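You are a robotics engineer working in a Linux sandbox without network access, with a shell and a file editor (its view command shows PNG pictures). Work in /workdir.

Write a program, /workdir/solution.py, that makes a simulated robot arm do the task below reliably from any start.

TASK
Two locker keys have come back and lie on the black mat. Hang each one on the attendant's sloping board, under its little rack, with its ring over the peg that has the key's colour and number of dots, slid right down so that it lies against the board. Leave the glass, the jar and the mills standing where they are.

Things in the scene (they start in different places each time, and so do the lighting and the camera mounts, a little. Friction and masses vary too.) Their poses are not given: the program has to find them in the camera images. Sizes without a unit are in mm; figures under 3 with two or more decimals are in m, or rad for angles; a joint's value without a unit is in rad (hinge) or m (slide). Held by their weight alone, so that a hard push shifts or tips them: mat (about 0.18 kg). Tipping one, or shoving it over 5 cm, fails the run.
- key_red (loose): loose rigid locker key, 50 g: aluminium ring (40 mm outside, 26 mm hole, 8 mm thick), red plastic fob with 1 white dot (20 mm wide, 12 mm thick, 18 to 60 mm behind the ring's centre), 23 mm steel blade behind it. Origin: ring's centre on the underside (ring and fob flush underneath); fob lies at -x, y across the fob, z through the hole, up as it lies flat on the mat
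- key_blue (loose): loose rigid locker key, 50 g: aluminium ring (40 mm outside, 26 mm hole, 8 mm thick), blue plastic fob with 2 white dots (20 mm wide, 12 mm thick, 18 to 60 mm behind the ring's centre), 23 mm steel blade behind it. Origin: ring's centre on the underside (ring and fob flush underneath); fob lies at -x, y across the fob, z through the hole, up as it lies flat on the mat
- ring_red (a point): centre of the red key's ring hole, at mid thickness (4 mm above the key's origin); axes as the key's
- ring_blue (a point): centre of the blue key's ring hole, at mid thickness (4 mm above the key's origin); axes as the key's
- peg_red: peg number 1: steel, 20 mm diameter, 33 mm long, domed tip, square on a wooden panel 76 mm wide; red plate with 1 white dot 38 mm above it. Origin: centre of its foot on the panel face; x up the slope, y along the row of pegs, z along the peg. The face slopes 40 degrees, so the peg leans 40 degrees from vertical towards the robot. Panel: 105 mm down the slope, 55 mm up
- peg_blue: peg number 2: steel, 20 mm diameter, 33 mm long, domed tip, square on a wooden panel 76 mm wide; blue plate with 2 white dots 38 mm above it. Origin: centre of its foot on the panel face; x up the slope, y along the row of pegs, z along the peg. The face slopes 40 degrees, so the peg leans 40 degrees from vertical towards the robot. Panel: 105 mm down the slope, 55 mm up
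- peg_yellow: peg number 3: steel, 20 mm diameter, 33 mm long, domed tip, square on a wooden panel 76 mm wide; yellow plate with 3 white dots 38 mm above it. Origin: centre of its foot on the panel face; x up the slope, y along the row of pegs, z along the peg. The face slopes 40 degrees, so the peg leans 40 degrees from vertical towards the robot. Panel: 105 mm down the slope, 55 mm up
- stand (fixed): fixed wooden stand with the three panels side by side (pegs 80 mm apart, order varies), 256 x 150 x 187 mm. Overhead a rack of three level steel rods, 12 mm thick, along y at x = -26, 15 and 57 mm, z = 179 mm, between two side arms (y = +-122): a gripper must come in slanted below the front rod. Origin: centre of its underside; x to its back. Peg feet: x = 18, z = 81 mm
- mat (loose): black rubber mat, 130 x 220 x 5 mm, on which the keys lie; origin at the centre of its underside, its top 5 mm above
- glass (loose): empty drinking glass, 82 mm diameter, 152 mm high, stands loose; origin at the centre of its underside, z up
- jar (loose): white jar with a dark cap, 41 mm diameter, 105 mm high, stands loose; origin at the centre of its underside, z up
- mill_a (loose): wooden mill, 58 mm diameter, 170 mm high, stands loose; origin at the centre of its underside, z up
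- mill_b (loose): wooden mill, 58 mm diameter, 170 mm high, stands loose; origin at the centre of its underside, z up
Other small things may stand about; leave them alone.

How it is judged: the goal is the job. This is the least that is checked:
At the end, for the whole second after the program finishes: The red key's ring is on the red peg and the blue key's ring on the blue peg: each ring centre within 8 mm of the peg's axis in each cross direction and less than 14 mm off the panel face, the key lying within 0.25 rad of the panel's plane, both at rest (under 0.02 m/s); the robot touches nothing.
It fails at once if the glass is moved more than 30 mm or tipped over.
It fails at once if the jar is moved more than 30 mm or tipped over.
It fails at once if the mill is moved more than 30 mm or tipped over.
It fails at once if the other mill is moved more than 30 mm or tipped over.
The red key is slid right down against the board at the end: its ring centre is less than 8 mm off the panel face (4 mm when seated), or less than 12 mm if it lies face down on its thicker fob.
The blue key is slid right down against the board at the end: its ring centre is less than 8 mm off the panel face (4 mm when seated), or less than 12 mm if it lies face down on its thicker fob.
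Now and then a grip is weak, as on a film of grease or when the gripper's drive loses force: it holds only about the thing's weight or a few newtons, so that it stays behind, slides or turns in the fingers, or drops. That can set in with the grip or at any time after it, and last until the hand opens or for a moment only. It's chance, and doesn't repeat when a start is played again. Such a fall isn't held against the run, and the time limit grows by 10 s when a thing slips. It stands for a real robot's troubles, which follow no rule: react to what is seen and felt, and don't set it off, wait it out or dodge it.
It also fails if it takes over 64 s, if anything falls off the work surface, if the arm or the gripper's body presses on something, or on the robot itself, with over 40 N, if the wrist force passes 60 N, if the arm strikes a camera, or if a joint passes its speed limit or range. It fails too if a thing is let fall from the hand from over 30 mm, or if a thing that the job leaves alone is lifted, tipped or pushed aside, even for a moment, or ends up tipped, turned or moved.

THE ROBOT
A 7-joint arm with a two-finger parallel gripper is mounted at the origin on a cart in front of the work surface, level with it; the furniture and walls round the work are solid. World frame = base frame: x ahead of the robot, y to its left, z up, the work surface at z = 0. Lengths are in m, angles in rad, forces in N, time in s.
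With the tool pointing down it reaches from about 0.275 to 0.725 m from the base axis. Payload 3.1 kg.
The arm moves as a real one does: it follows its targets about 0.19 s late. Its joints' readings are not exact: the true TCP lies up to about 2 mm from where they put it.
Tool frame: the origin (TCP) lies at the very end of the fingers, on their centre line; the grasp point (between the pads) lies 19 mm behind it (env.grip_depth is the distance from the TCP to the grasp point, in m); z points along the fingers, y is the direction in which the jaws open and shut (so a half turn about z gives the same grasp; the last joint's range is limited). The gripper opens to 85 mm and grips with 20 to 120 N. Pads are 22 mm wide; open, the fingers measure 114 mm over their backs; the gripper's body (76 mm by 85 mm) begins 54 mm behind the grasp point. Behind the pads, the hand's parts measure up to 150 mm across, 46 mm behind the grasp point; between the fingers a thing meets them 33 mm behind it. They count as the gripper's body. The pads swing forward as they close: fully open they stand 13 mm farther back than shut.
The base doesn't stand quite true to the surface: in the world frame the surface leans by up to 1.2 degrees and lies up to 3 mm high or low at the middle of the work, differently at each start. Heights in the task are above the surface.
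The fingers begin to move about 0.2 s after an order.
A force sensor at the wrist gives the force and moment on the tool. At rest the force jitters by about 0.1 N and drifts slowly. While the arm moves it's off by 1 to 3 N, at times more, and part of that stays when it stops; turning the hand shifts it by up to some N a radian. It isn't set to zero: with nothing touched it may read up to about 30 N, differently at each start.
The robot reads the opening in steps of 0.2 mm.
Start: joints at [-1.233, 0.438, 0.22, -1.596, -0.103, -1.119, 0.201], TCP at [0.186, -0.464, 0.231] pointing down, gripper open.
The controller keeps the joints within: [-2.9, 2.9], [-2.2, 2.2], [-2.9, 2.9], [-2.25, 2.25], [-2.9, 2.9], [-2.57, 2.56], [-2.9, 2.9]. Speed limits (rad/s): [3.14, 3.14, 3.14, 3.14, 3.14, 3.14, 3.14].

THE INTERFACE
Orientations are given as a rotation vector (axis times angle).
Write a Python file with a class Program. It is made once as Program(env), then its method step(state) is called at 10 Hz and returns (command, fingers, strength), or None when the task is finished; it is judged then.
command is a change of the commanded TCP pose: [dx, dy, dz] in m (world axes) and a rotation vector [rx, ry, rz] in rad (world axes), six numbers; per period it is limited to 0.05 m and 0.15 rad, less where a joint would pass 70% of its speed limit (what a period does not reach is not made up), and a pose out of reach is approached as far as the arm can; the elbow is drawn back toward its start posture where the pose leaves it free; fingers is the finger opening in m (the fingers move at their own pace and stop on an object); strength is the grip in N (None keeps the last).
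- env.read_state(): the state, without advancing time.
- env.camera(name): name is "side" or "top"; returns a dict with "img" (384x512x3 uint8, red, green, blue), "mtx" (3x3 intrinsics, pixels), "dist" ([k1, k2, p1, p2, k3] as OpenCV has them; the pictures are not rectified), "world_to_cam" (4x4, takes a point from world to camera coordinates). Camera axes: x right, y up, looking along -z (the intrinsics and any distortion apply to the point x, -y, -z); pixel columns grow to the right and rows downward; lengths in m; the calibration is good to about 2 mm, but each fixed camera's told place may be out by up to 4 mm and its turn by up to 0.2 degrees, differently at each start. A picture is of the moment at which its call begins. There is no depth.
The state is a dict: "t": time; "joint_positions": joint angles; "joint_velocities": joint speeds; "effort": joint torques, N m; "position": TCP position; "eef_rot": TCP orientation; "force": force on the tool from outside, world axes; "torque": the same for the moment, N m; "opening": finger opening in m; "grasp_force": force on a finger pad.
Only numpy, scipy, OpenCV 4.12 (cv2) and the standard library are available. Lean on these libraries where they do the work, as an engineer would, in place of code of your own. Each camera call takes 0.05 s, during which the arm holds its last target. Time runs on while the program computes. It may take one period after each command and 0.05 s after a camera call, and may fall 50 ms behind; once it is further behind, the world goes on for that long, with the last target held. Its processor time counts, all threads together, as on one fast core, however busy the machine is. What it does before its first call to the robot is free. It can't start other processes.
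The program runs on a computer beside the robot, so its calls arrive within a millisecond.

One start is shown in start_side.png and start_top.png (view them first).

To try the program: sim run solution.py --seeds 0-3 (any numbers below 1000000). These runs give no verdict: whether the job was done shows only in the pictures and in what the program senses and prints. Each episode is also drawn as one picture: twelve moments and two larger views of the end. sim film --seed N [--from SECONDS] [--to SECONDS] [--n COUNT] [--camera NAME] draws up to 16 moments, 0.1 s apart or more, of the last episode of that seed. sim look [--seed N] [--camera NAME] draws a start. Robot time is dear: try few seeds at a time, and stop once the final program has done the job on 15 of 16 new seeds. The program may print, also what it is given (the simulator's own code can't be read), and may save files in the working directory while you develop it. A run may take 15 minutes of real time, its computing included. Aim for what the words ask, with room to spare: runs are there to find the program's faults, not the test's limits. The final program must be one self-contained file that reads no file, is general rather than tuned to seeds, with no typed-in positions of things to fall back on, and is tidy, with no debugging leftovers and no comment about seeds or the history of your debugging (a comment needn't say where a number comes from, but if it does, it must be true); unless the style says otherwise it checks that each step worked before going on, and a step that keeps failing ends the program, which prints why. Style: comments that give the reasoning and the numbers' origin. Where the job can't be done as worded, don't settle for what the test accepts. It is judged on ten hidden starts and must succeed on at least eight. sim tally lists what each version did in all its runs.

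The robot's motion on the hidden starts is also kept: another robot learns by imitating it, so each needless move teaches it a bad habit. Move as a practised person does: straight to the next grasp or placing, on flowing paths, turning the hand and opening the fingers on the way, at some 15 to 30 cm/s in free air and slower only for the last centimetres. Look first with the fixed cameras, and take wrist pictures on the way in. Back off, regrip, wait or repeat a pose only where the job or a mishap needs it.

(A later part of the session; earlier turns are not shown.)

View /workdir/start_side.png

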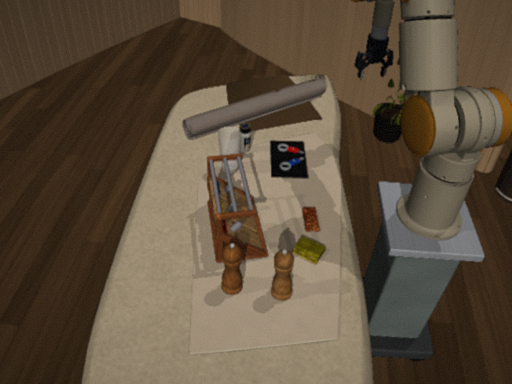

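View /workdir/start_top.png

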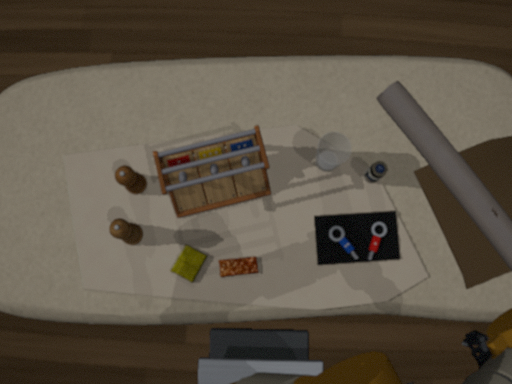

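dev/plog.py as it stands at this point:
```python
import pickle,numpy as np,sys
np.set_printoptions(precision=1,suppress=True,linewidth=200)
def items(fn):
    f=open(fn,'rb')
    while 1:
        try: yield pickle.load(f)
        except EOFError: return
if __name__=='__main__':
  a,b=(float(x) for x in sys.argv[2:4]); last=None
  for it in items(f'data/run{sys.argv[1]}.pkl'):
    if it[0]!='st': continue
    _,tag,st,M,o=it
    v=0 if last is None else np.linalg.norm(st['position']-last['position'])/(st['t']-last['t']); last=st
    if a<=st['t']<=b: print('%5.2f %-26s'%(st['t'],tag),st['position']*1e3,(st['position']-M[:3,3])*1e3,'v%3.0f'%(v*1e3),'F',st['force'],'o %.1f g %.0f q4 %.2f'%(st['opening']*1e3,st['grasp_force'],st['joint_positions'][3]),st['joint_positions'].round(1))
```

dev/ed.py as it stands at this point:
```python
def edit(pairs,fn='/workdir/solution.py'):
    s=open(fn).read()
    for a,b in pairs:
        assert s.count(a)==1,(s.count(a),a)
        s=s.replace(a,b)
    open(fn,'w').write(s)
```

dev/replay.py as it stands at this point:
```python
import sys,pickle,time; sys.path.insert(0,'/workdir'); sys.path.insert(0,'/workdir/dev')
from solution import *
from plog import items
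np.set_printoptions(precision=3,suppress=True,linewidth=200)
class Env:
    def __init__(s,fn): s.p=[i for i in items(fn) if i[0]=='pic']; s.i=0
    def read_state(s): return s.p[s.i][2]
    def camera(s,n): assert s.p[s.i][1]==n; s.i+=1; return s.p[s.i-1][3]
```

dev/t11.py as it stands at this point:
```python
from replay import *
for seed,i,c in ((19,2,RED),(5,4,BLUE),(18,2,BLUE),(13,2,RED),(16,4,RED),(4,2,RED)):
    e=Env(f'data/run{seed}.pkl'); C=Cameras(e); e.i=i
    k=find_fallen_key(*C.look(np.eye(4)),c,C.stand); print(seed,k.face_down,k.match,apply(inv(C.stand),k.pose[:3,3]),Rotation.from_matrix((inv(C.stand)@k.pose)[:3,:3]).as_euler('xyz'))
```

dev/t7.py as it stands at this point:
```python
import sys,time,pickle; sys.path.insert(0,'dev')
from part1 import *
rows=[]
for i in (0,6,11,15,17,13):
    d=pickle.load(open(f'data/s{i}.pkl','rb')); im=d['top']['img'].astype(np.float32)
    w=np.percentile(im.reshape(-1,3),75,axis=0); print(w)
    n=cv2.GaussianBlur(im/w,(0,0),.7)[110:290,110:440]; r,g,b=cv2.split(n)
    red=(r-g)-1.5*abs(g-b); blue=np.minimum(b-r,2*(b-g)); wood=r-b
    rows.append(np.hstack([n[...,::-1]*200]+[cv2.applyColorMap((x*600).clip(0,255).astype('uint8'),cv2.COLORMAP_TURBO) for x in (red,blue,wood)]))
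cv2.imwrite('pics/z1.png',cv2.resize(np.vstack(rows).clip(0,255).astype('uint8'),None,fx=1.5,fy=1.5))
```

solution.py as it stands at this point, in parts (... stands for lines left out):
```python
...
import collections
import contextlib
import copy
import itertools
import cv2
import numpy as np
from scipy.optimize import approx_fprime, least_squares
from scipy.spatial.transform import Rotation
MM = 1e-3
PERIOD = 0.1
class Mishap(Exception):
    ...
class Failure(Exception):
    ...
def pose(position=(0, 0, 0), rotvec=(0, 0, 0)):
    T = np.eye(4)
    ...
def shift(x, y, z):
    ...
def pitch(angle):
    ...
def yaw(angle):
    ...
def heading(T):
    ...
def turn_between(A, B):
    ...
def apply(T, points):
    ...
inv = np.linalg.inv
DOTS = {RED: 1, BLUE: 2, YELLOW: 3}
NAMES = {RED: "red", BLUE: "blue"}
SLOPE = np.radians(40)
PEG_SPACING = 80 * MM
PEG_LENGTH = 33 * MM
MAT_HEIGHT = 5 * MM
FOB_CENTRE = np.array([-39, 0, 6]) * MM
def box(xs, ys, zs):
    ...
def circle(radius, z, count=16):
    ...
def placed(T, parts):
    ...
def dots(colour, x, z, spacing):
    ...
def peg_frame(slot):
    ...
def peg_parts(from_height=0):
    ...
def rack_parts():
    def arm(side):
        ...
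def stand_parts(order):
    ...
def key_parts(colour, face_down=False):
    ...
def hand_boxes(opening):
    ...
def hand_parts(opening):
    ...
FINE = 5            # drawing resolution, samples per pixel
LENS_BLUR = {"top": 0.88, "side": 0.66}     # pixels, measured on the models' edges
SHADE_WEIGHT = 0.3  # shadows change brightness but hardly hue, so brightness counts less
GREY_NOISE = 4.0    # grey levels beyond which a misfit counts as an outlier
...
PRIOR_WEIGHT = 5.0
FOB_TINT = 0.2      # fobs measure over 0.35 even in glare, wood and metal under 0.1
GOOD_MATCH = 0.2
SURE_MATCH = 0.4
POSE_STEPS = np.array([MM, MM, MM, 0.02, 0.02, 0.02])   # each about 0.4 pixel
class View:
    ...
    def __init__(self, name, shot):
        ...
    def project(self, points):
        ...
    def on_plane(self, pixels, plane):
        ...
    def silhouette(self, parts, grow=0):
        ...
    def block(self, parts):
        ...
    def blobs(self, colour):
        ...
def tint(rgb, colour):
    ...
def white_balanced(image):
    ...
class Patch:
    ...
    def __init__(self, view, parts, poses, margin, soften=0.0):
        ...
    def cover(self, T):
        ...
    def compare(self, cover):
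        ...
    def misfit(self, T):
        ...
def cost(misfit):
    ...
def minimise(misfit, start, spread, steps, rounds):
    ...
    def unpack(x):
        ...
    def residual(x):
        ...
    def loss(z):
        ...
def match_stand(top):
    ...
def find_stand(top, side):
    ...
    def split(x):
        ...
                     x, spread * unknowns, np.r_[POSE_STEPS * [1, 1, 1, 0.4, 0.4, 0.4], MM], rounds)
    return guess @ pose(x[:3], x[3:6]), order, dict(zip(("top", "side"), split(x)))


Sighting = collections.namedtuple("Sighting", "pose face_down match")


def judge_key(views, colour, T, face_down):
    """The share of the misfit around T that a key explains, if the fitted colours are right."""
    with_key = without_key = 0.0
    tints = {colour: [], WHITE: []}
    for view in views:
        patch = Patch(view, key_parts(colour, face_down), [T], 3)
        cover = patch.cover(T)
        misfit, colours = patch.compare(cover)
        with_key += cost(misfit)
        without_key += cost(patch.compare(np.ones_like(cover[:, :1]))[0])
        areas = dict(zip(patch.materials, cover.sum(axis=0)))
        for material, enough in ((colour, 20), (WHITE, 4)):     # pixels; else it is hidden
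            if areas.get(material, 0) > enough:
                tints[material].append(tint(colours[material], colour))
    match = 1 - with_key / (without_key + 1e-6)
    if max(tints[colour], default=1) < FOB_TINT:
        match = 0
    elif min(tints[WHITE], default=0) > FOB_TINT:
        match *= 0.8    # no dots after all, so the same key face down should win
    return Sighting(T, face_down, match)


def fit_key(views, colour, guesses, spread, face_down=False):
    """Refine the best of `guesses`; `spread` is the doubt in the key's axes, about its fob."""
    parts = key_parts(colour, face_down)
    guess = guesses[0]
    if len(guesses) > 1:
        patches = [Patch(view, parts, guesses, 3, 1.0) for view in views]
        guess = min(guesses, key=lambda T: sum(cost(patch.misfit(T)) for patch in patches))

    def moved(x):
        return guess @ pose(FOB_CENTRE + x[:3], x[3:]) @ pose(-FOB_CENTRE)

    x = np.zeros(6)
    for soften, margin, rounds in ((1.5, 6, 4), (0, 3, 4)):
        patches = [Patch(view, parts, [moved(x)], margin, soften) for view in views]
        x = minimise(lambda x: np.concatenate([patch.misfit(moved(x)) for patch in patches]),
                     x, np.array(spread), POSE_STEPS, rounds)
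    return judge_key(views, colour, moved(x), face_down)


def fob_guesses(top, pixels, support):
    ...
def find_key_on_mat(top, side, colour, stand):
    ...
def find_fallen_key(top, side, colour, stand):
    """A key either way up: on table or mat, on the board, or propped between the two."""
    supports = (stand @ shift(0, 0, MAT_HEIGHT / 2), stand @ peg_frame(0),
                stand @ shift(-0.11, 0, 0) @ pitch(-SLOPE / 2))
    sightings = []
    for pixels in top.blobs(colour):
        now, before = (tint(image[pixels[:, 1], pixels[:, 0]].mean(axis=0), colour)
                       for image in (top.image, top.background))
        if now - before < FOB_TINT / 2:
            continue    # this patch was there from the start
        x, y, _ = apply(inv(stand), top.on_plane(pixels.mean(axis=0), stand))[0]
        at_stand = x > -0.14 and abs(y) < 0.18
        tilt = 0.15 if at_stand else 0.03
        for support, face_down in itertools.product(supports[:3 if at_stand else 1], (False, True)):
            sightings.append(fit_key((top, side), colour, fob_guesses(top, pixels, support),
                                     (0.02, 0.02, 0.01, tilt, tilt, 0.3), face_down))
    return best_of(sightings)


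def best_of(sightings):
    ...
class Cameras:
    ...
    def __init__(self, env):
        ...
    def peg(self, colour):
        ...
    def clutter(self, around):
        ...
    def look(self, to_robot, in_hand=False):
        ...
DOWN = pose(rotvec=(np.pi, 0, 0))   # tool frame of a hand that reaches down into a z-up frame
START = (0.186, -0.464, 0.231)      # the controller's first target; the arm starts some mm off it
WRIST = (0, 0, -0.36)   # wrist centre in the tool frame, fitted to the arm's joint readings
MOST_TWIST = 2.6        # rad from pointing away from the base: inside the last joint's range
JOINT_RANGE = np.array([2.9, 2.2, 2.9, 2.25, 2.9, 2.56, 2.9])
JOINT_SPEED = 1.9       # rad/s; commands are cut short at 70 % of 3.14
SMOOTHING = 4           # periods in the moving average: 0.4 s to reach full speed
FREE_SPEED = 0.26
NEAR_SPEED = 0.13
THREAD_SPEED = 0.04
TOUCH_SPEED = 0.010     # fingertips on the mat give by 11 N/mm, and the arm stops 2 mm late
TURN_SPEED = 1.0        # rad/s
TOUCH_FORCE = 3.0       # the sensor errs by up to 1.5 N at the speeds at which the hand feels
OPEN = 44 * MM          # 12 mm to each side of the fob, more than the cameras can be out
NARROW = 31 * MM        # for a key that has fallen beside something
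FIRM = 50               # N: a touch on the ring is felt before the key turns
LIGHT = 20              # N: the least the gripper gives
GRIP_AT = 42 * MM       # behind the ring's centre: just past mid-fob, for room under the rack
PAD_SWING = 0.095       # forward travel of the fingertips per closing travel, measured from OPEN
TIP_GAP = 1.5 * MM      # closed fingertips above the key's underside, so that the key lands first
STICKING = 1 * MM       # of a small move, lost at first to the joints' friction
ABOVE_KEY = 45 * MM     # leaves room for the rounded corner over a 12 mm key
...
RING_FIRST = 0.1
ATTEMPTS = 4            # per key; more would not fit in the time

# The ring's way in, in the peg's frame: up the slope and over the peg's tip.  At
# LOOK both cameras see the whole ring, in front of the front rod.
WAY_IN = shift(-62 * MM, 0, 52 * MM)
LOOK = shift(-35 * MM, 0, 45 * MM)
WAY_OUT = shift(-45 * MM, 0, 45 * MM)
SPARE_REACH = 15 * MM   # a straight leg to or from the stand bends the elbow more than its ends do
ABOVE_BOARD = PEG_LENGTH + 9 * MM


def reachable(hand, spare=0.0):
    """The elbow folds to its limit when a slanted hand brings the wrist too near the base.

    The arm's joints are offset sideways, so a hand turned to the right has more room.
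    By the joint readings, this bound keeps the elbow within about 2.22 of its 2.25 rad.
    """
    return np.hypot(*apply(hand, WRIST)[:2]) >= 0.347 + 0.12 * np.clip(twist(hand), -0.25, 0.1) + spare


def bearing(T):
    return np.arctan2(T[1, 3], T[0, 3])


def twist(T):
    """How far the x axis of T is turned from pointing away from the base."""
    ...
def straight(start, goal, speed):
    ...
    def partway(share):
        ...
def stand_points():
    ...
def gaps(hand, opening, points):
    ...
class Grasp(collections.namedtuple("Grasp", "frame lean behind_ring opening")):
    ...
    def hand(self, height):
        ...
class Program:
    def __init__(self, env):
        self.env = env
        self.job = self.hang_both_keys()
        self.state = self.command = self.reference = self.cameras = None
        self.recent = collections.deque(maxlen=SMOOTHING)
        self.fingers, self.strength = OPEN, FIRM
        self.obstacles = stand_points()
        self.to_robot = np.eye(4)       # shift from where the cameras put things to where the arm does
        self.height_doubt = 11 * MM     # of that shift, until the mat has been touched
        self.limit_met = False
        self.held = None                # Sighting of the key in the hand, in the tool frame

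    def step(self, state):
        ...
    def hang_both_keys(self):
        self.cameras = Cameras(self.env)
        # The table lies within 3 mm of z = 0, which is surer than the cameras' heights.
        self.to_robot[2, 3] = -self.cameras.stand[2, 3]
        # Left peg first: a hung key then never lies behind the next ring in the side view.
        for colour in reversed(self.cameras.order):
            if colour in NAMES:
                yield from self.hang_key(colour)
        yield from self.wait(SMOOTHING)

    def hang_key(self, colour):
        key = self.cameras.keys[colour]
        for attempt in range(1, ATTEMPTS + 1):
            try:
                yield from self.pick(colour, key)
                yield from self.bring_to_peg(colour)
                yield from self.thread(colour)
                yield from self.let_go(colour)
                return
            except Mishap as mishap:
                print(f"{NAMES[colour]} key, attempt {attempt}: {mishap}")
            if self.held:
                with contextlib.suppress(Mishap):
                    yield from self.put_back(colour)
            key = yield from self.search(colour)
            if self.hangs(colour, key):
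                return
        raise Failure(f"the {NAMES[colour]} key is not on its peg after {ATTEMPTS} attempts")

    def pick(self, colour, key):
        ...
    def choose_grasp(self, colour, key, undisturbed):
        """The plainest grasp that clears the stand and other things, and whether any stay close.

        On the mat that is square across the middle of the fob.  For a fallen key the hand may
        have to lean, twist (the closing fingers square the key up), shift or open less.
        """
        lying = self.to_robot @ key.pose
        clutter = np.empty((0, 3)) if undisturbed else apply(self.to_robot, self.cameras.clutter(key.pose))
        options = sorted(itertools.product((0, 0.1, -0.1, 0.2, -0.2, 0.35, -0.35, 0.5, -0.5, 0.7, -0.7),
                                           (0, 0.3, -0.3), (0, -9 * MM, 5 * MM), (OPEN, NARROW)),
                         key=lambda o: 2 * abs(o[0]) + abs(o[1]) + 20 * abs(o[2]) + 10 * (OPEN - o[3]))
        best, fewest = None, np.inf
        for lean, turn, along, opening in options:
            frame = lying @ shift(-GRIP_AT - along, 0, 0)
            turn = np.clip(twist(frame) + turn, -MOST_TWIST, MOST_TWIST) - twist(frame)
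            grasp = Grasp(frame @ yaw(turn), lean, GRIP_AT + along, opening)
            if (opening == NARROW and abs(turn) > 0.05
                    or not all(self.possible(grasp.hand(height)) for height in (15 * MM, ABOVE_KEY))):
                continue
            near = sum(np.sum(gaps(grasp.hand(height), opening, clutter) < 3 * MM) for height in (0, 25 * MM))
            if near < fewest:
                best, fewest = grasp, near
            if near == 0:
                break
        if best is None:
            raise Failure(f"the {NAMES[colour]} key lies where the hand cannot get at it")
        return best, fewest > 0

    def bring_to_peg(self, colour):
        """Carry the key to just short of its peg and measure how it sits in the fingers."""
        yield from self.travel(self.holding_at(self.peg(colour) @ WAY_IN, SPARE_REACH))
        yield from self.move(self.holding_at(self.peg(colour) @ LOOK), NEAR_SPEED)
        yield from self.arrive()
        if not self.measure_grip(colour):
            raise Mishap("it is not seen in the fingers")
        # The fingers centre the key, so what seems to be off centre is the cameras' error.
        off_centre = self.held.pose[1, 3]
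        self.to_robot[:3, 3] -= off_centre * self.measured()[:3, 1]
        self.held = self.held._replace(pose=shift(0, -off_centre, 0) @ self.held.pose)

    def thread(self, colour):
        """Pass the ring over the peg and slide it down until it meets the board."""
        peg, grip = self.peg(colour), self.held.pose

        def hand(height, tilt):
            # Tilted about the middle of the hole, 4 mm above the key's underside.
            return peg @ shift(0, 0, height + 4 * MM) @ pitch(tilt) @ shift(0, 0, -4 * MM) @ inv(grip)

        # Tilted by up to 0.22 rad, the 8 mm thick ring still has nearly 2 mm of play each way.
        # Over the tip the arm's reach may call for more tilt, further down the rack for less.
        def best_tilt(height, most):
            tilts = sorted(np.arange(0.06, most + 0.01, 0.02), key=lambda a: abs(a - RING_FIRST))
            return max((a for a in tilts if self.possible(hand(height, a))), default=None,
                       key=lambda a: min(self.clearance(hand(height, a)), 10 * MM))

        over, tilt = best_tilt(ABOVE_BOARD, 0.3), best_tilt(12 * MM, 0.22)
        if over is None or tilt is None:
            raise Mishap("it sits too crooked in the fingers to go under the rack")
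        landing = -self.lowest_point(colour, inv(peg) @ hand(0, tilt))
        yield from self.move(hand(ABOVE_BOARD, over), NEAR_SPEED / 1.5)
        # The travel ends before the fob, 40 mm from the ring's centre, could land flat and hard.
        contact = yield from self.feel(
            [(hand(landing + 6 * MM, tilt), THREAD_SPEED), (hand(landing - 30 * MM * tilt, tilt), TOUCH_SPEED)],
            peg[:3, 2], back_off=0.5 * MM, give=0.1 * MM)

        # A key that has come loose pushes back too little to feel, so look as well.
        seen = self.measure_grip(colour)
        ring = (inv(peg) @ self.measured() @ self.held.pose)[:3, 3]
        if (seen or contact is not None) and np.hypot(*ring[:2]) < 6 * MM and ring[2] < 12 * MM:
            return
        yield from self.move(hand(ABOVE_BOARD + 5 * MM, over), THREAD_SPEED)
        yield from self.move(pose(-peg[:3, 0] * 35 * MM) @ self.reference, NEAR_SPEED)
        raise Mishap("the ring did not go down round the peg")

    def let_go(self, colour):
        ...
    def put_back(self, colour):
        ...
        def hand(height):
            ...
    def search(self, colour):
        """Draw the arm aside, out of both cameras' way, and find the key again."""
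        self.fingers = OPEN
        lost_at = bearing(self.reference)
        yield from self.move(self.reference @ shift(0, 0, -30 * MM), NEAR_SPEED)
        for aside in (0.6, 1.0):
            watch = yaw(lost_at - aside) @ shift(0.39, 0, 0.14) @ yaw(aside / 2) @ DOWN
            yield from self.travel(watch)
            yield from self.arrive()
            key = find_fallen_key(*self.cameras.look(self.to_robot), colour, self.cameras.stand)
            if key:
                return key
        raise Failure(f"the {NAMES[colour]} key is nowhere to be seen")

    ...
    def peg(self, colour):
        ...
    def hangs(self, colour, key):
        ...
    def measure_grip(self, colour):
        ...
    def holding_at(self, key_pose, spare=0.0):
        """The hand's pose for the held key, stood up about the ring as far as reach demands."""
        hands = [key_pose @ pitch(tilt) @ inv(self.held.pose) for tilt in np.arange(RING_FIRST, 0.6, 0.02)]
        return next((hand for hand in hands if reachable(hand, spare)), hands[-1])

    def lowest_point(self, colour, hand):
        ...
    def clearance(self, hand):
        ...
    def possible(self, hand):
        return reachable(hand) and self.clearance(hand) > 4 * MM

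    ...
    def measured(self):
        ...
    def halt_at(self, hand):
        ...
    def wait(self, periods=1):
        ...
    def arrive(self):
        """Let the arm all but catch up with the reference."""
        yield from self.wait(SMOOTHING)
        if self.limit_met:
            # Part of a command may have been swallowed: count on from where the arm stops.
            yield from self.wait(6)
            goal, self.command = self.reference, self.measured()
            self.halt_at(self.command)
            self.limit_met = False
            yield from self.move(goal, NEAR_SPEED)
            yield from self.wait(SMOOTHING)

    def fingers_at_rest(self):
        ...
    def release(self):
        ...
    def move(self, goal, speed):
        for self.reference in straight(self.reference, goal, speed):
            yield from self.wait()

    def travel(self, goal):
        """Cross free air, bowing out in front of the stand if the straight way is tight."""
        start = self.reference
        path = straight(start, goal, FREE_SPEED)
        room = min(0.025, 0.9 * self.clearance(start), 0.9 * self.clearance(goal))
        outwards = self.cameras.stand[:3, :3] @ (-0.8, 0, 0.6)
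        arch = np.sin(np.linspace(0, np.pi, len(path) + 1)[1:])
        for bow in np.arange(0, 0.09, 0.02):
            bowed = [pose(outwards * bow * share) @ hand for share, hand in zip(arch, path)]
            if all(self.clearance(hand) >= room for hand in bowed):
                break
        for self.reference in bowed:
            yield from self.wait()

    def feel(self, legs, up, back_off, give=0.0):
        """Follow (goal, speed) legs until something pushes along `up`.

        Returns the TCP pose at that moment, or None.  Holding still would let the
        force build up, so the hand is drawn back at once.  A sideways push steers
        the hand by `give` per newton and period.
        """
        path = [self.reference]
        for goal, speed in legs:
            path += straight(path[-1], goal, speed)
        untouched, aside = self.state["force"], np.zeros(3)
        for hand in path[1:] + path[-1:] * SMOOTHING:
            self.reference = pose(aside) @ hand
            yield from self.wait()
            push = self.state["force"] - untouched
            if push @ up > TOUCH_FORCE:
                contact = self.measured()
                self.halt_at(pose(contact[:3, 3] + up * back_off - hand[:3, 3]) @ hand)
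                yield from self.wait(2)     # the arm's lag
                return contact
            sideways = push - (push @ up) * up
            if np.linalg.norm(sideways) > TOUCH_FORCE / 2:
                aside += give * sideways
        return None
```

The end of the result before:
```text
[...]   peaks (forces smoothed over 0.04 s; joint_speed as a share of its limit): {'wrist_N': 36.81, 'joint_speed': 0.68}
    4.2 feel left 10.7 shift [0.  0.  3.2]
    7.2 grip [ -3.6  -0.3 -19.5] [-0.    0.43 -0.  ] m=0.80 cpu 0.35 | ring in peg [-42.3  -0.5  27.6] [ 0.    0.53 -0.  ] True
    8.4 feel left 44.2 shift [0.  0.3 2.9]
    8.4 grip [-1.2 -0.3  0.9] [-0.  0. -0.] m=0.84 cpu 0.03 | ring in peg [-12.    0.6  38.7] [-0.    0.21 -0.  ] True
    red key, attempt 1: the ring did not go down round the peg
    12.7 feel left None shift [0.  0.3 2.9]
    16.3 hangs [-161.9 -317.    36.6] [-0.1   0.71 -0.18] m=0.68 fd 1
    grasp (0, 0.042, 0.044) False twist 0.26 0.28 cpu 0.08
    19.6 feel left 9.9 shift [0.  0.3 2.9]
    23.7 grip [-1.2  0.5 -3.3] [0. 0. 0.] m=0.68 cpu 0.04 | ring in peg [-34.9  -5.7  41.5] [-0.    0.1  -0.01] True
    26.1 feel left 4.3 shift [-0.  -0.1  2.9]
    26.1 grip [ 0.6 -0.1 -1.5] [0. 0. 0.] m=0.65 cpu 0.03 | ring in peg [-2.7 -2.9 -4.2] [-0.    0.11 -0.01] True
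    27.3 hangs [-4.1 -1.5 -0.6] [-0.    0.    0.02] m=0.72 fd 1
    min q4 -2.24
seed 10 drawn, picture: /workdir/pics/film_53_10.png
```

```bash
cd /workdir; python3 dev/plog.py 10 7 17 | cut -c1-200 | awk 'NR%2'; sim film --seed 10 --from 7 --to 14.5 --n 16 --camera side
```

View /workdir/pics/part_2_10.png

```text
 7.06 bring_to_peg/arrive        [570.1  81.6  69.9] [-6.3  1.1 -0.8] v 60 F [ 2.7 10.   5.3] o 18.4 g 49 q4 -1.93 [ 0.5  0.8 -0.2 -1.9  0.6  0.1 -0.2]
 7.68 thread/move                [576.5  80.4  71. ] [-4.4  0.1 -4.2] v  5 F [ 1.7 10.1  5.4] o 18.4 g 49 q4 -1.91 [ 0.5  0.8 -0.2 -1.9  0.6  0.1 -0.2]
 7.88 thread/move                [580.3  82.7  72. ] [-11.    2.7 -13.7] v 27 F [ 1.2 10.3  4.9] o 18.4 g 49 q4 -1.94 [ 0.5  0.8 -0.2 -1.9  0.6  0.2 -0.2]
 8.08 thread/feel                [584.4  82.3  75.8] [-15.9   2.4 -14.9] v 15 F [-9.6 11.4 -2.4] o 18.4 g 49 q4 -2.04 [ 0.4  0.8 -0.1 -2.   0.5  0.4 -0.1]
 8.28 thread/feel                [584.8  81.9  76.5] [ 1.  -0.3 -1.2] v 11 F [-32.   12.8 -11.9] o 18.4 g 50 q4 -2.13 [ 0.4  0.8 -0.  -2.1  0.5  0.7 -0.1]
 8.58 thread/move                [586.5  81.   77.6] [ 1.2 -1.  -2.3] v 57 F [ 2.  10.   5.2] o 18.4 g 49 q4 -2.20 [ 0.4  0.9  0.  -2.2  0.5  0.9 -0. ]
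 8.78 thread/move                [586.5  84.1  80. ] [-2.   2.8 -5.1] v 18 F [ 2.  10.3  4.9] o 18.4 g 49 q4 -2.20 [ 0.4  0.9  0.  -2.2  0.5  0.9 -0. ]
 8.98 thread/move                [584.5  80.2  79.4] [ -7.9  -0.5 -11.6] v 22 F [ 1.6 10.   4.7] o 18.4 g 49 q4 -2.19 [ 0.5  0.9 -0.  -2.2  0.5  0.9  0. ]
 9.18 thread/move                [590.5  80.7  88. ] [-2.9  0.4 -6.5] v 52 F [2.3 9.9 5.2] o 18.4 g 49 q4 -2.18 [ 0.5  0.9 -0.  -2.2  0.5  0.8  0. ]
 9.38 thread/move                [593.8  80.3  94.1] [10.2 -0.1  6.7] v 27 F [2.4 9.8 5.4] o 18.4 g 49 q4 -2.17 [ 0.5  0.9 -0.1 -2.2  0.5  0.8  0. ]
 9.58 put_back/travel            [591.   82.7  94.3] [26.1 19.5 17.1] v 29 F [ 2.8 10.7  6.1] o 18.4 g 49 q4 -2.18 [ 0.5  0.9 -0.1 -2.2  0.5  0.8  0. ]
 9.78 put_back/travel            [573.   71.2  81.4] [27.5 49.2  8.2] v143 F [ 1.6 10.2  4.9] o 18.4 g 49 q4 -2.22 [ 0.5  0.9 -0.1 -2.2  0.4  0.9  0.1]
 9.98 put_back/travel            [559.9  42.8  74.4] [34.2 67.9  3.5] v167 F [ 1.1 10.   4.9] o 18.4 g 49 q4 -2.24 [ 0.6  1.  -0.3 -2.2  0.2  0.9  0.4]
10.18 put_back/travel            [557.   11.1  70.3] [51.  83.3  1.8] v169 F [ 1.  10.4  5.4] o 18.4 g 49 q4 -2.24 [ 0.7  1.3 -0.6 -2.2 -0.   1.   0.8]
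10.38 put_back/travel            [549.  -27.4  65.7] [62.8 91.9 -0.4] v199 F [ 3.7 10.7  5.8] o 18.4 g 49 q4 -2.24 [ 0.7  1.6 -0.9 -2.2 -0.3  1.2  1.2]
10.58 put_back/travel            [527.8 -73.2  59.5] [61.3 93.2 -4.2] v262 F [ 2.3 10.2  4.9] o 18.4 g 49 q4 -2.24 [ 0.5  1.6 -1.  -2.2 -0.5  1.4  1.2]
10.78 put_back/travel            [ 505.7 -120.7   54.6] [58.9 92.8 -6.7] v252 F [1.2 9.9 6.4] o 18.4 g 49 q4 -2.22 [ 0.4  1.6 -1.1 -2.2 -0.7  1.4  1.2]
10.98 put_back/move              [ 486.4 -167.2   52.5] [52.1 75.7  1.5] v252 F [ 2.3 10.9  4.6] o 18.4 g 49 q4 -2.16 [ 0.2  1.6 -1.2 -2.2 -0.8  1.4  1.2]
11.18 put_back/feel              [ 471.8 -203.3   47.1] [40.  45.3 14. ] v168 F [1.6 9.  5.3] o 18.4 g 49 q4 -2.10 [ 0.1  1.6 -1.2 -2.1 -1.   1.4  1.2]
11.38 put_back/feel              [ 466.4 -221.    36.5] [34.7 27.6 13.3] v 99 F [2.  9.2 6. ] o 18.4 g 49 q4 -2.07 [ 0.1  1.6 -1.2 -2.1 -1.   1.4  1.2]
11.58 put_back/feel              [ 464.1 -223.    21. ] [32.4 25.5 -0.3] v 62 F [2.4 9.8 5.8] o 18.4 g 49 q4 -2.07 [ 0.1  1.6 -1.1 -2.1 -1.   1.4  1.2]
11.78 put_back/feel              [ 463.  -224.8   15.5] [31.3 23.7 -4.1] v 13 F [ 2.1 10.4  5.4] o 18.4 g 49 q4 -2.06 [ 0.1  1.6 -1.1 -2.1 -1.   1.3  1.2]
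11.98 put_back/feel              [ 464.7 -225.8   15.5] [33.  22.7 -2.2] v  8 F [ 2.1 10.3  5.4] o 18.4 g 49 q4 -2.06 [ 0.1  1.6 -1.1 -2.1 -1.   1.3  1.1]
12.18 put_back/feel              [ 465.5 -226.3   14.3] [33.8 22.1 -1.6] v  8 F [ 2.  10.1  5.4] o 18.4 g 49 q4 -2.06 [ 0.1  1.5 -1.1 -2.1 -1.   1.3  1.1]
12.38 put_back/feel              [ 465.5 -226.    12.3] [33.8 22.4 -2.5] v 12 F [ 2.  10.   5.8] o 18.4 g 49 q4 -2.07 [ 0.1  1.5 -1.  -2.1 -1.   1.2  1.1]
12.58 put_back/feel              [ 465.7 -225.8   10.7] [34.1 22.7 -3.8] v  7 F [ 1.9 10.2  5.5] o 18.4 g 49 q4 -2.07 [ 0.1  1.5 -1.  -2.1 -1.   1.2  1.1]
12.78 put_back/release           [ 466.2 -225.8   10.3] [34.6 22.6 -4.2] v  3 F [ 1.3 10.3  7.2] o 18.4 g 49 q4 -2.07 [ 0.1  1.5 -1.  -2.1 -1.   1.2  1.1]
12.98 search/move                [ 465.3 -225.7   10. ] [34.5 22.6 -6.9] v  9 F [ 2.3 10.1  6.1] o 31.5 g 0 q4 -2.07 [ 0.1  1.5 -1.  -2.1 -1.   1.2  1.1]
13.18 search/move                [ 464.5 -225.5   11. ] [ 37.5  22.2 -17.8] v 11 F [ 2.1 10.3  5.9] o 44.1 g 0 q4 -2.07 [ 0.1  1.4 -1.  -2.1 -1.   1.1  1.1]
13.38 search/travel              [ 461.6 -224.5   19. ] [ 54.3  29.2 -27.7] v 53 F [ 2.  10.1  6.2] o 44.1 g 0 q4 -2.08 [ 0.   1.4 -1.  -2.1 -1.   1.1  1.1]
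13.58 search/travel              [ 448.3 -227.5   34.9] [ 78.7  41.2 -28.3] v136 F [2.8 9.4 6. ] o 44.1 g 0 q4 -2.11 [ 0.   1.4 -1.  -2.1 -1.   1.1  1.1]
13.78 search/travel              [ 417.3 -240.3   51.7] [ 89.9  45.9 -27.7] v209 F [2.  9.7 5.9] o 44.1 g 0 q4 -2.14 [ 0.   1.3 -1.  -2.1 -1.1  1.1  1.1]
13.98 search/travel              [ 376.2 -257.9   68.1] [ 91.1  45.6 -27.4] v238 F [ 0.9 10.3  6. ] o 44.1 g 0 q4 -2.16 [-0.1  1.3 -1.1 -2.2 -1.2  1.1  1.2]
14.18 search/travel              [ 334.3 -275.2   84.4] [ 91.3  45.7 -27.3] v241 F [2.4 9.5 5.2] o 44.1 g 0 q4 -2.17 [-0.1  1.3 -1.2 -2.2 -1.4  1.1  1.3]
14.38 search/travel              [ 289.2 -291.    99.8] [ 88.5  47.4 -28.1] v252 F [ 0.9 10.8  5.8] o 44.1 g 0 q4 -2.17 [-0.2  1.2 -1.2 -2.2 -1.5  1.1  1.4]
14.58 search/arrive              [ 249.  -305.7  115.4] [ 74.6  43.5 -22.6] v236 F [2.1 9.8 5.8] o 44.1 g 0 q4 -2.14 [-0.3  1.2 -1.2 -2.1 -1.6  1.1  1.5]
14.78 search/arrive              [ 214.9 -320.6  130.2] [45.8 30.9 -9.8] v186 F [ 0.8 10.2  5.3] o 44.1 g 0 q4 -2.11 [-0.4  1.1 -1.2 -2.1 -1.8  1.1  1.6]
14.98 search/arrive              [ 200.5 -325.7  135.3] [31.3 25.7 -4.7] v 52 F [ 1.8 10.   5.8] o 44.1 g 0 q4 -2.09 [-0.4  1.  -1.2 -2.1 -1.8  1.   1.6]
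15.18 search/arrive              [ 200.5 -326.9  135.5] [31.4 24.5 -4.5] v 15 F [ 1.9 10.2  6. ] o 44.1 g 0 q4 -2.08 [-0.4  1.  -1.2 -2.1 -1.9  1.   1.7]
15.38 search/arrive              [ 201.5 -327.8  135.3] [32.4 23.7 -4.7] v  4 F [ 1.7 10.2  5.9] o 44.1 g 0 q4 -2.08 [-0.4  0.9 -1.1 -2.1 -1.9  0.9  1.7]
15.58 search/arrive              [ 201.8 -328.2  135.3] [ 6.2  4.2 -0.9] v  2 F [ 1.9 10.2  5.8] o 44.1 g 0 q4 -2.07 [-0.5  0.9 -1.1 -2.1 -2.   0.9  1.7]
15.78 search/arrive              [ 198.6 -330.7  135.9] [17.3 11.9 -2.4] v 32 F [ 2.2 10.1  5.9] o 44.1 g 0 q4 -2.06 [-0.5  0.9 -1.1 -2.1 -2.   0.9  1.7]
15.98 search/arrive              [ 186.2 -341.1  137.4] [15.1  8.9 -2.3] v 96 F [ 1.6 10.   6.7] o 44.1 g 0 q4 -2.03 [-0.5  0.9 -1.  -2.  -2.1  0.9  1.8]
16.18 search/arrive              [ 174.5 -349.4  139.1] [ 5.4  2.1 -0.9] v 61 F [1.9 9.5 6.4] o 44.1 g 0 q4 -1.99 [-0.6  0.9 -1.  -2.  -2.1  0.9  1.8]
16.64 pick/pick                  [ 170.  -351.6  140. ] [-16.4  -7.3   5.2] v  4 F [ 1.7 10.1  6.2] o 44.1 g 0 q4 -1.97 [-0.6  0.9 -1.  -2.  -2.2  0.9  1.8]
16.84 pick/pick                  [ 178.3 -348.3  136.9] [-48.4 -20.8  14.4] v 69 F [ 0.8 10.1  6.5] o 44.1 g 0 q4 -1.97 [-0.6  0.9 -1.  -2.  -2.2  0.9  1.8]
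picture: /workdir/pics/part_2_10.png
```

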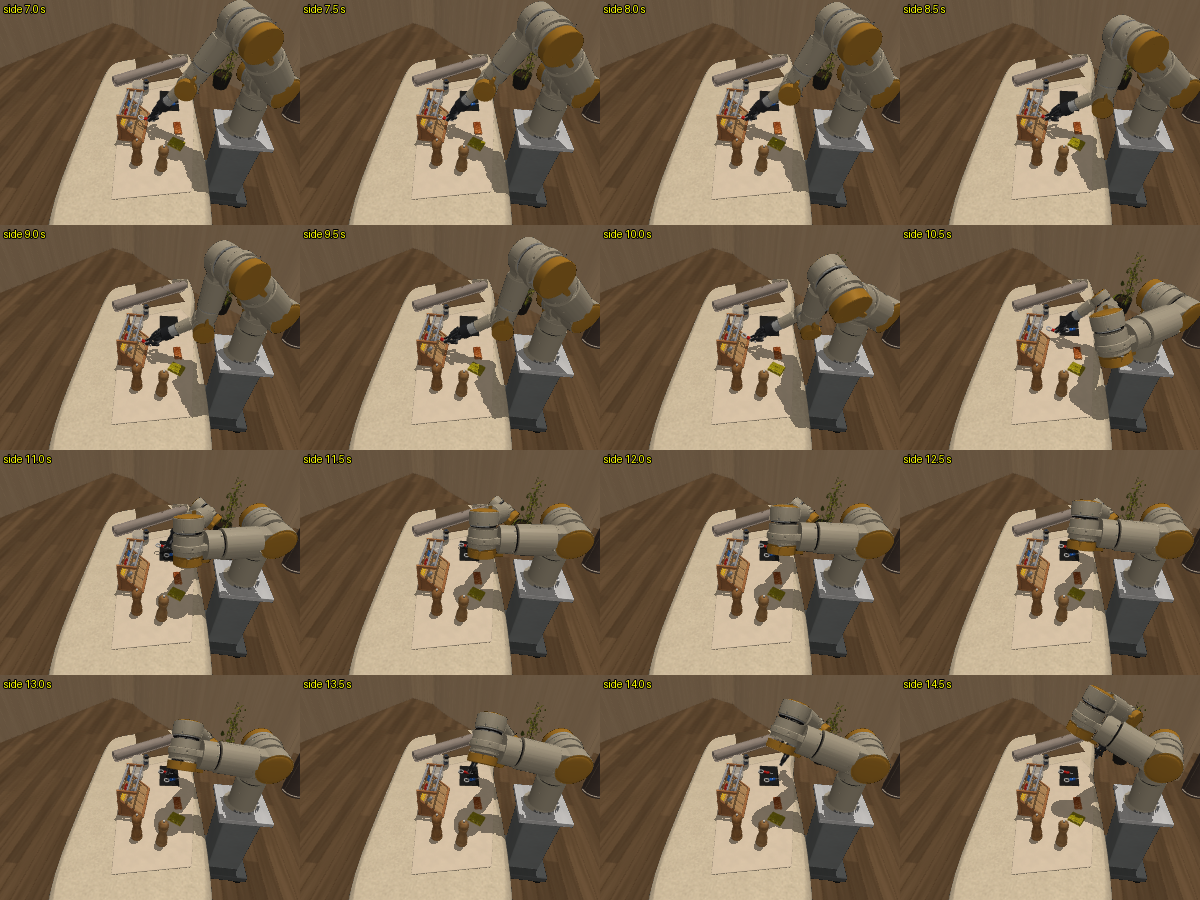

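```bash
cd /workdir; python3 - <<'EOF'
import sys; sys.path.insert(0,'dev')
from ed import edit
s=open('solution.py').read()
a=s.index('def reachable'); b=s.index('def bearing')
s=s[:a]+'''def spare_reach(hand):
    """How much nearer the base axis the wrist may come before the elbow folds to its limit.

    The arm's joints are offset sideways, so a hand turned to the right has more room.
    By the joint readings, zero leaves the elbow at about 2.2 of its 2.25 rad.
    """
    return np.hypot(*apply(hand, WRIST)[:2]) - 0.347 - 0.12 * np.clip(twist(hand), -0.25, 0.1)


def within_reach(hand, spare=0.0):
    """The hand, stood up about its tip if its slant would bring the wrist too near the base."""
    angle = max(spare - spare_reach(hand), 0) / (apply(hand, WRIST)[2] - hand[2, 3])
    upright = pose(rotvec=angle * yaw(bearing(hand))[:3, 1]) @ hand
    upright[:3, 3] = hand[:3, 3]
    return upright


'''+s[b:]
open('solution.py','w').write(s)
edit([
("if reachable(hand, spare)), hands[-1])","if spare_reach(hand) >= spare), hands[-1])"),
("return reachable(hand) and","return spare_reach(hand) >= 0 and"),
("SPARE_REACH = 15 * MM   # a straight leg to or from the stand bends the elbow more than its ends do","SPARE_REACH = 15 * MM   # kept in free air, where the hand's slant does not matter"),
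('''        for self.reference in straight(self.reference, goal, speed):
            yield from self.wait()
''','''        for hand in straight(self.reference, goal, speed):
            self.reference = within_reach(hand)
            yield from self.wait()
'''),
('''            bowed = [pose(outwards * bow * share) @ hand for share, hand in zip(arch, path)]
''','''            bowed = [within_reach(pose(outwards * bow * share) @ hand, SPARE_REACH * share)
                     for share, hand in zip(arch, path)]
'''),
('''        for self.reference in bowed:
            yield from self.wait()
''','''        for self.reference in bowed:
            yield from self.wait()
        if self.limit_met:
            yield from self.arrive()
'''),
("            if push @ up > TOUCH_FORCE:","            if push @ up > TOUCH_FORCE or np.linalg.norm(push) > 4 * TOUCH_FORCE:"),
('''        self.held = self.held._replace(pose=shift(0, -off_centre, 0) @ self.held.pose)
''','''        self.held = self.held._replace(pose=shift(0, -off_centre, 0) @ self.held.pose)
'''),
('''        yield from self.move(hand(ABOVE_BOARD, over), NEAR_SPEED / 1.5)
''','''        if self.lowest_point(colour, inv(peg) @ self.reference) < PEG_LENGTH + 2 * MM:
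            # The key has drooped in the fingers: lift it before it can meet the peg's side.
            yield from self.move(self.holding_at(peg @ LOOK), NEAR_SPEED / 2)
        yield from self.move(hand(ABOVE_BOARD, over), NEAR_SPEED / 1.5)
'''),
])
EOF
OMP_NUM_THREADS=1 python3 dev/kinsim.py | head -12
cat > dev/t12.py <<'EOF'
from replay import *
import solution
ims=[]
for seed,i,c in ((10,6,RED),(5,4,BLUE),(19,2,RED),(19,4,RED),(18,2,BLUE),(13,2,RED),(16,4,RED),(4,2,RED)):
    e=Env(f'data/run{seed}.pkl'); C=Cameras(e); e.i=i; V=C.look(np.eye(4))
    k=find_fallen_key(*V,c,C.stand); out=[]
    for v in V:
        p=Patch(v,key_parts(c),[k.pose],3); cov=p.cover(k.pose); col=p.compare(cov)[1]; out.append('area %.1f dot %.2f fob %.2f'%(cov[:,p.materials.index(WHITE)].sum(),tint(col[WHITE],c),tint(col[c],c)))
    print(seed,k.face_down,'%.2f'%k.match,out)
    ims.append(np.vstack([cv2.resize((v.image[w-25:w+25,u-25:u+25,::-1]*1.5).clip(0,255).astype('uint8'),None,fx=5,fy=5,interpolation=cv2.INTER_CUBIC) for v in V for u,w in v.project(apply(k.pose,FOB_CENTRE[None])).astype(int)]))
cv2.imwrite('pics/z1.png',np.hstack(ims))
EOF
OMP_NUM_THREADS=1 python3 dev/t12.py
```

View /workdir/pics/z1.png

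```text
0.582 0.068   -7 (1, 3, 2) dx  4 q4 -2.18 bring_to_peg/arrive  v 1.37 rack 5 travel 13 key 7 n 180 thread q4 -2.17
0.582 0.068   -7 (3, 1, 2) dx -6 q4 -2.22 bring_to_peg/travel  v 1.66 rack 8 travel 19 key 9 n 194 thread q4 -2.11
0.582 0.068    6 (1, 3, 2) dx  4 q4 -2.17 thread/feel          v 1.04 rack 14 travel 38 key 7 n 178 thread q4 -2.17
0.582 0.068    6 (3, 1, 2) dx -6 q4 -2.17 bring_to_peg/travel  v 1.09 rack 8 travel 47 key 8 n 193 thread q4 -2.16
0.582 0.068   20 (1, 3, 2) dx  4 q4 -2.30 bring_to_peg/arrive  v 1.01 rack 8 travel 34 key 5 n 187 thread q4 -2.30
0.582 0.068   20 (3, 1, 2) dx  4 q4 -2.22 let_go/move          v 0.87 rack 8 travel 34 key 5 n 195 thread q4 -2.22
0.582 0.145   -7 (1, 3, 2) dx  4 q4 -2.19 pick/travel          v 1.34 rack 14 travel 38 key 9 n 201 thread q4 -2.12
0.582 0.145   -7 (3, 1, 2) dx  4 q4 -2.16 pick/travel          v 1.26 rack 14 travel 35 key 9 n 194 thread q4 -1.96
0.582 0.145    6 (1, 3, 2) dx  4 q4 -2.15 bring_to_peg/arrive  v 1.14 rack 14 travel 43 key 8 n 192 thread q4 -2.15
0.582 0.145    6 (3, 1, 2) dx  4 q4 -2.18 pick/travel          v 1.28 rack 14 travel 50 key 9 n 200 thread q4 -2.12
0.582 0.145   20 (1, 3, 2) dx  4 q4 -2.25 bring_to_peg/arrive  v 0.85 rack 14 travel 44 key 8 n 186 thread q4 -2.24
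0.582 0.145   20 (3, 1, 2) dx -6 q4 -2.17 bring_to_peg/arrive  v 1.00 rack 8 travel 44 key 9 n 201 thread q4 -2.16
10 True 0.68 ['area 7.4 dot -0.02 fob 0.45', 'area 2.6 dot 0.30 fob 0.37']
5 True 0.52 ['area 14.8 dot 0.59 fob 0.47', 'area 9.4 dot 0.62 fob 0.48']
19 False 0.81 ['area 7.7 dot 0.07 fob 0.32', 'area 4.8 dot 0.12 fob 0.60']
19 False 0.76 ['area 7.7 dot 0.06 fob 0.33', 'area 4.9 dot 0.11 fob 0.55']
18 False 0.73 ['area 15.5 dot 0.02 fob 0.46', 'area 6.9 dot 0.11 fob 0.42']
13 False 0.78 ['area 7.9 dot 0.01 fob 0.49', 'area 3.0 dot 0.26 fob 0.62']
16 False 0.88 ['area 7.7 dot -0.06 fob 0.58', 'area 2.9 dot 0.11 fob 0.65']
4 False 0.70 ['area 7.9 dot 0.03 fob 0.48', 'area 3.8 dot 0.26 fob 0.39']
```

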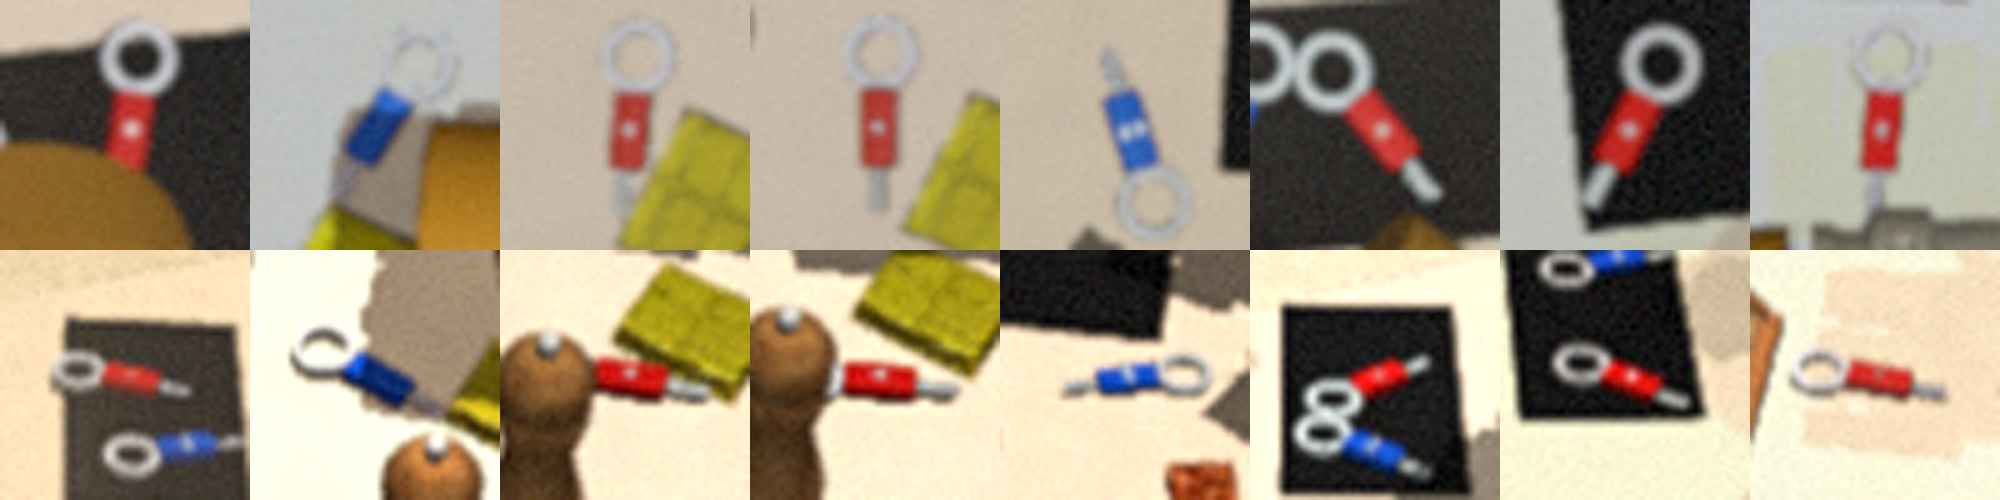

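```bash
cd /workdir; python3 - <<'EOF'
import sys; sys.path.insert(0,'dev')
from ed import edit
s=open('solution.py').read()
a=s.index('def judge_key'); b=s.index('def fit_key')
s=s[:a]+'''def judge_key(views, colour, T, face_down):
    """The share of the misfit around T that a key explains; 0 if the fob's colour is wrong."""
    with_key = without_key = 0.0
    fob_tints = []
    for view in views:
        patch = Patch(view, key_parts(colour, face_down), [T], 3)
        cover = patch.cover(T)
        misfit, colours = patch.compare(cover)
        with_key += cost(misfit)
        without_key += cost(patch.compare(np.ones_like(cover[:, :1]))[0])
        if cover[:, patch.materials.index(colour)].sum() > 20:     # pixels; else the fob is hidden
            fob_tints.append(tint(colours[colour], colour))
    right_colour = max(fob_tints, default=1) > FOB_TINT
    return Sighting(T, face_down, right_colour * (1 - with_key / (without_key + 1e-6)))


def shows_dots(view, colour, T):
    patch = Patch(view, key_parts(colour), [T], 3)
    return tint(patch.compare(patch.cover(T))[1][WHITE], colour) < FOB_TINT


'''+s[b:]
open('solution.py','w').write(s)
edit([
('''        for support, face_down in itertools.product(supports[:3 if at_stand else 1], (False, True)):
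            sightings.append(fit_key((top, side), colour, fob_guesses(top, pixels, support),
                                     (0.02, 0.02, 0.01, tilt, tilt, 0.3), face_down))
''','''        spread = (0.02, 0.02, 0.01, tilt, tilt, 0.3)
        for support in supports[:3 if at_stand else 1]:
            guesses = fob_guesses(top, pixels, support)
            key = fit_key((top, side), colour, guesses, spread)
            if not shows_dots(top, colour, key.pose):
                key = fit_key((top, side), colour, guesses, spread, face_down=True)
            sightings.append(key)
'''),
('''        key = self.cameras.keys[colour]
        for attempt''','''        key = self.waiting.pop(colour)
        for attempt'''),
('''        self.cameras = Cameras(self.env)
''','''        self.cameras = Cameras(self.env)
        self.waiting = dict(self.cameras.keys)
'''),
("        self.limit_met = False\n        self.held = None                #","        self.limit_met = False\n        self.waiting = {}               # Sightings of the keys whose turn has not come\n        self.held = None                #"),
('''            key = find_fallen_key(*self.cameras.look(self.to_robot), colour, self.cameras.stand)
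''','''            views = self.cameras.look(self.to_robot)
            for other, before in self.waiting.items():      # it may have been knocked
                now = find_fallen_key(*views, other, self.cameras.stand)
                if now and np.linalg.norm(apply(inv(before.pose) @ now.pose, FOB_CENTRE) - FOB_CENTRE) > 3 * MM:
                    self.waiting[other] = now
            key = find_fallen_key(*views, colour, self.cameras.stand)
'''),
('''        clutter = np.empty((0, 3)) if undisturbed else apply(self.to_robot, self.cameras.clutter(key.pose))
''','''        clutter = np.empty((0, 3))
        if not undisturbed:
            outline = np.vstack([circle(20, 6), box(np.arange(-80, -19, 6), (-8, 8), (8,))])
            clutter = apply(self.to_robot, np.vstack([self.cameras.clutter(key.pose)] + [
                apply(other.pose, outline) for other in self.waiting.values()]))
'''),
])
s=open('dev/kinsim.py').read()
s=s[:s.index('rng=np')]+'''rng=np.random.default_rng(int(sys.argv[1]))
for i in range(25):
    sx,sy,yw=rng.uniform([.585,.07,-6],[.62,.142,19])
    keys=[(rng.uniform(.46,.53),y,rng.uniform(-.8,.8)) for y in rng.permutation([-.16,-.29])]
    run(sx,sy,np.radians(yw),tuple(int(v) for v in rng.permutation([1,2,3])),keys,rng.normal(-.001,.002))
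'''
open('dev/kinmc.py','w').write(s)
EOF
export OMP_NUM_THREADS=1; python3 dev/t12.py | cut -c1-15; for i in 1 2 3 4; do python3 dev/kinmc.py $i > /tmp/mc$i & done; wait; cat /tmp/mc? | sort -k10,10 -n | head -12;  cat /tmp/mc? | sort -k13,13 -nr | head -4
```

```text
10 False 0.43 [
5 True 0.52 ['a
19 False 0.81 [
19 False 0.76 [
18 False 0.73 [
13 False 0.78 [
16 False 0.88 [
4 False 0.70 ['
0.589 0.074   19 (2, 1, 3) dx -1 q4 -2.29 bring_to_peg/arrive  v 0.77 rack 9 travel 49 key 8 n 182 thread q4 -2.29
0.594 0.071   16 (2, 1, 3) dx  2 q4 -2.28 bring_to_peg/arrive  v 0.79 rack 12 travel 49 key 8 n 182 thread q4 -2.27
0.604 0.084   19 (1, 3, 2) dx -1 q4 -2.25 bring_to_peg/arrive  v 0.91 rack 9 travel 41 key 8 n 187 thread q4 -2.24
0.589 0.085   16 (1, 2, 3) dx -3 q4 -2.24 bring_to_peg/arrive  v 0.77 rack 11 travel 47 key 8 n 181 thread q4 -2.23
0.595 0.070   18 (1, 3, 2) dx -1 q4 -2.24 bring_to_peg/arrive  v 0.98 rack 9 travel 38 key 7 n 182 thread q4 -2.24
0.599 0.087   15 (2, 1, 3) dx -1 q4 -2.24 bring_to_peg/arrive  v 0.84 rack 10 travel 49 key 8 n 182 thread q4 -2.23
0.606 0.091   14 (2, 1, 3) dx  0 q4 -2.24 bring_to_peg/arrive  v 1.10 rack 10 travel 50 key 9 n 175 thread q4 -2.23
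0.611 0.073   11 (1, 2, 3) dx -5 q4 -2.23 bring_to_peg/arrive  v 0.98 rack 9 travel 50 key 9 n 177 thread q4 -2.22
0.612 0.075   17 (1, 3, 2) dx -0 q4 -2.23 /                    v 1.05 rack 10 travel 44 key 8 n 185 thread q4 -2.22
0.587 0.116   15 (2, 3, 1) dx -1 q4 -2.22 bring_to_peg/arrive  v 0.95 rack 9 travel 46 key 9 n 182 thread q4 -2.21
0.594 0.091   14 (1, 3, 2) dx -2 q4 -2.22 bring_to_peg/arrive  v 0.95 rack 10 travel 44 key 9 n 181 thread q4 -2.22
0.606 0.121   18 (2, 3, 1) dx  1 q4 -2.22 bring_to_peg/arrive  v 0.91 rack 11 travel 47 key 9 n 183 thread q4 -2.21
0.599 0.084   -2 (2, 3, 1) dx -6 q4 -2.16 pick/travel          v 1.33 rack 8 travel 44 key 9 n 184 thread q4 -2.13
0.592 0.104   -1 (1, 3, 2) dx  2 q4 -2.14 bring_to_peg/arrive  v 1.33 rack 12 travel 35 key 8 n 190 thread q4 -2.14
0.586 0.121    5 (2, 3, 1) dx -0 q4 -2.20 pick/travel          v 1.33 rack 10 travel 41 key 8 n 197 thread q4 -2.12
0.610 0.097   -4 (1, 3, 2) dx -7 q4 -2.13 bring_to_peg/arrive  v 1.32 rack 8 travel 40 key 9 n 187 thread q4 -2.12
```

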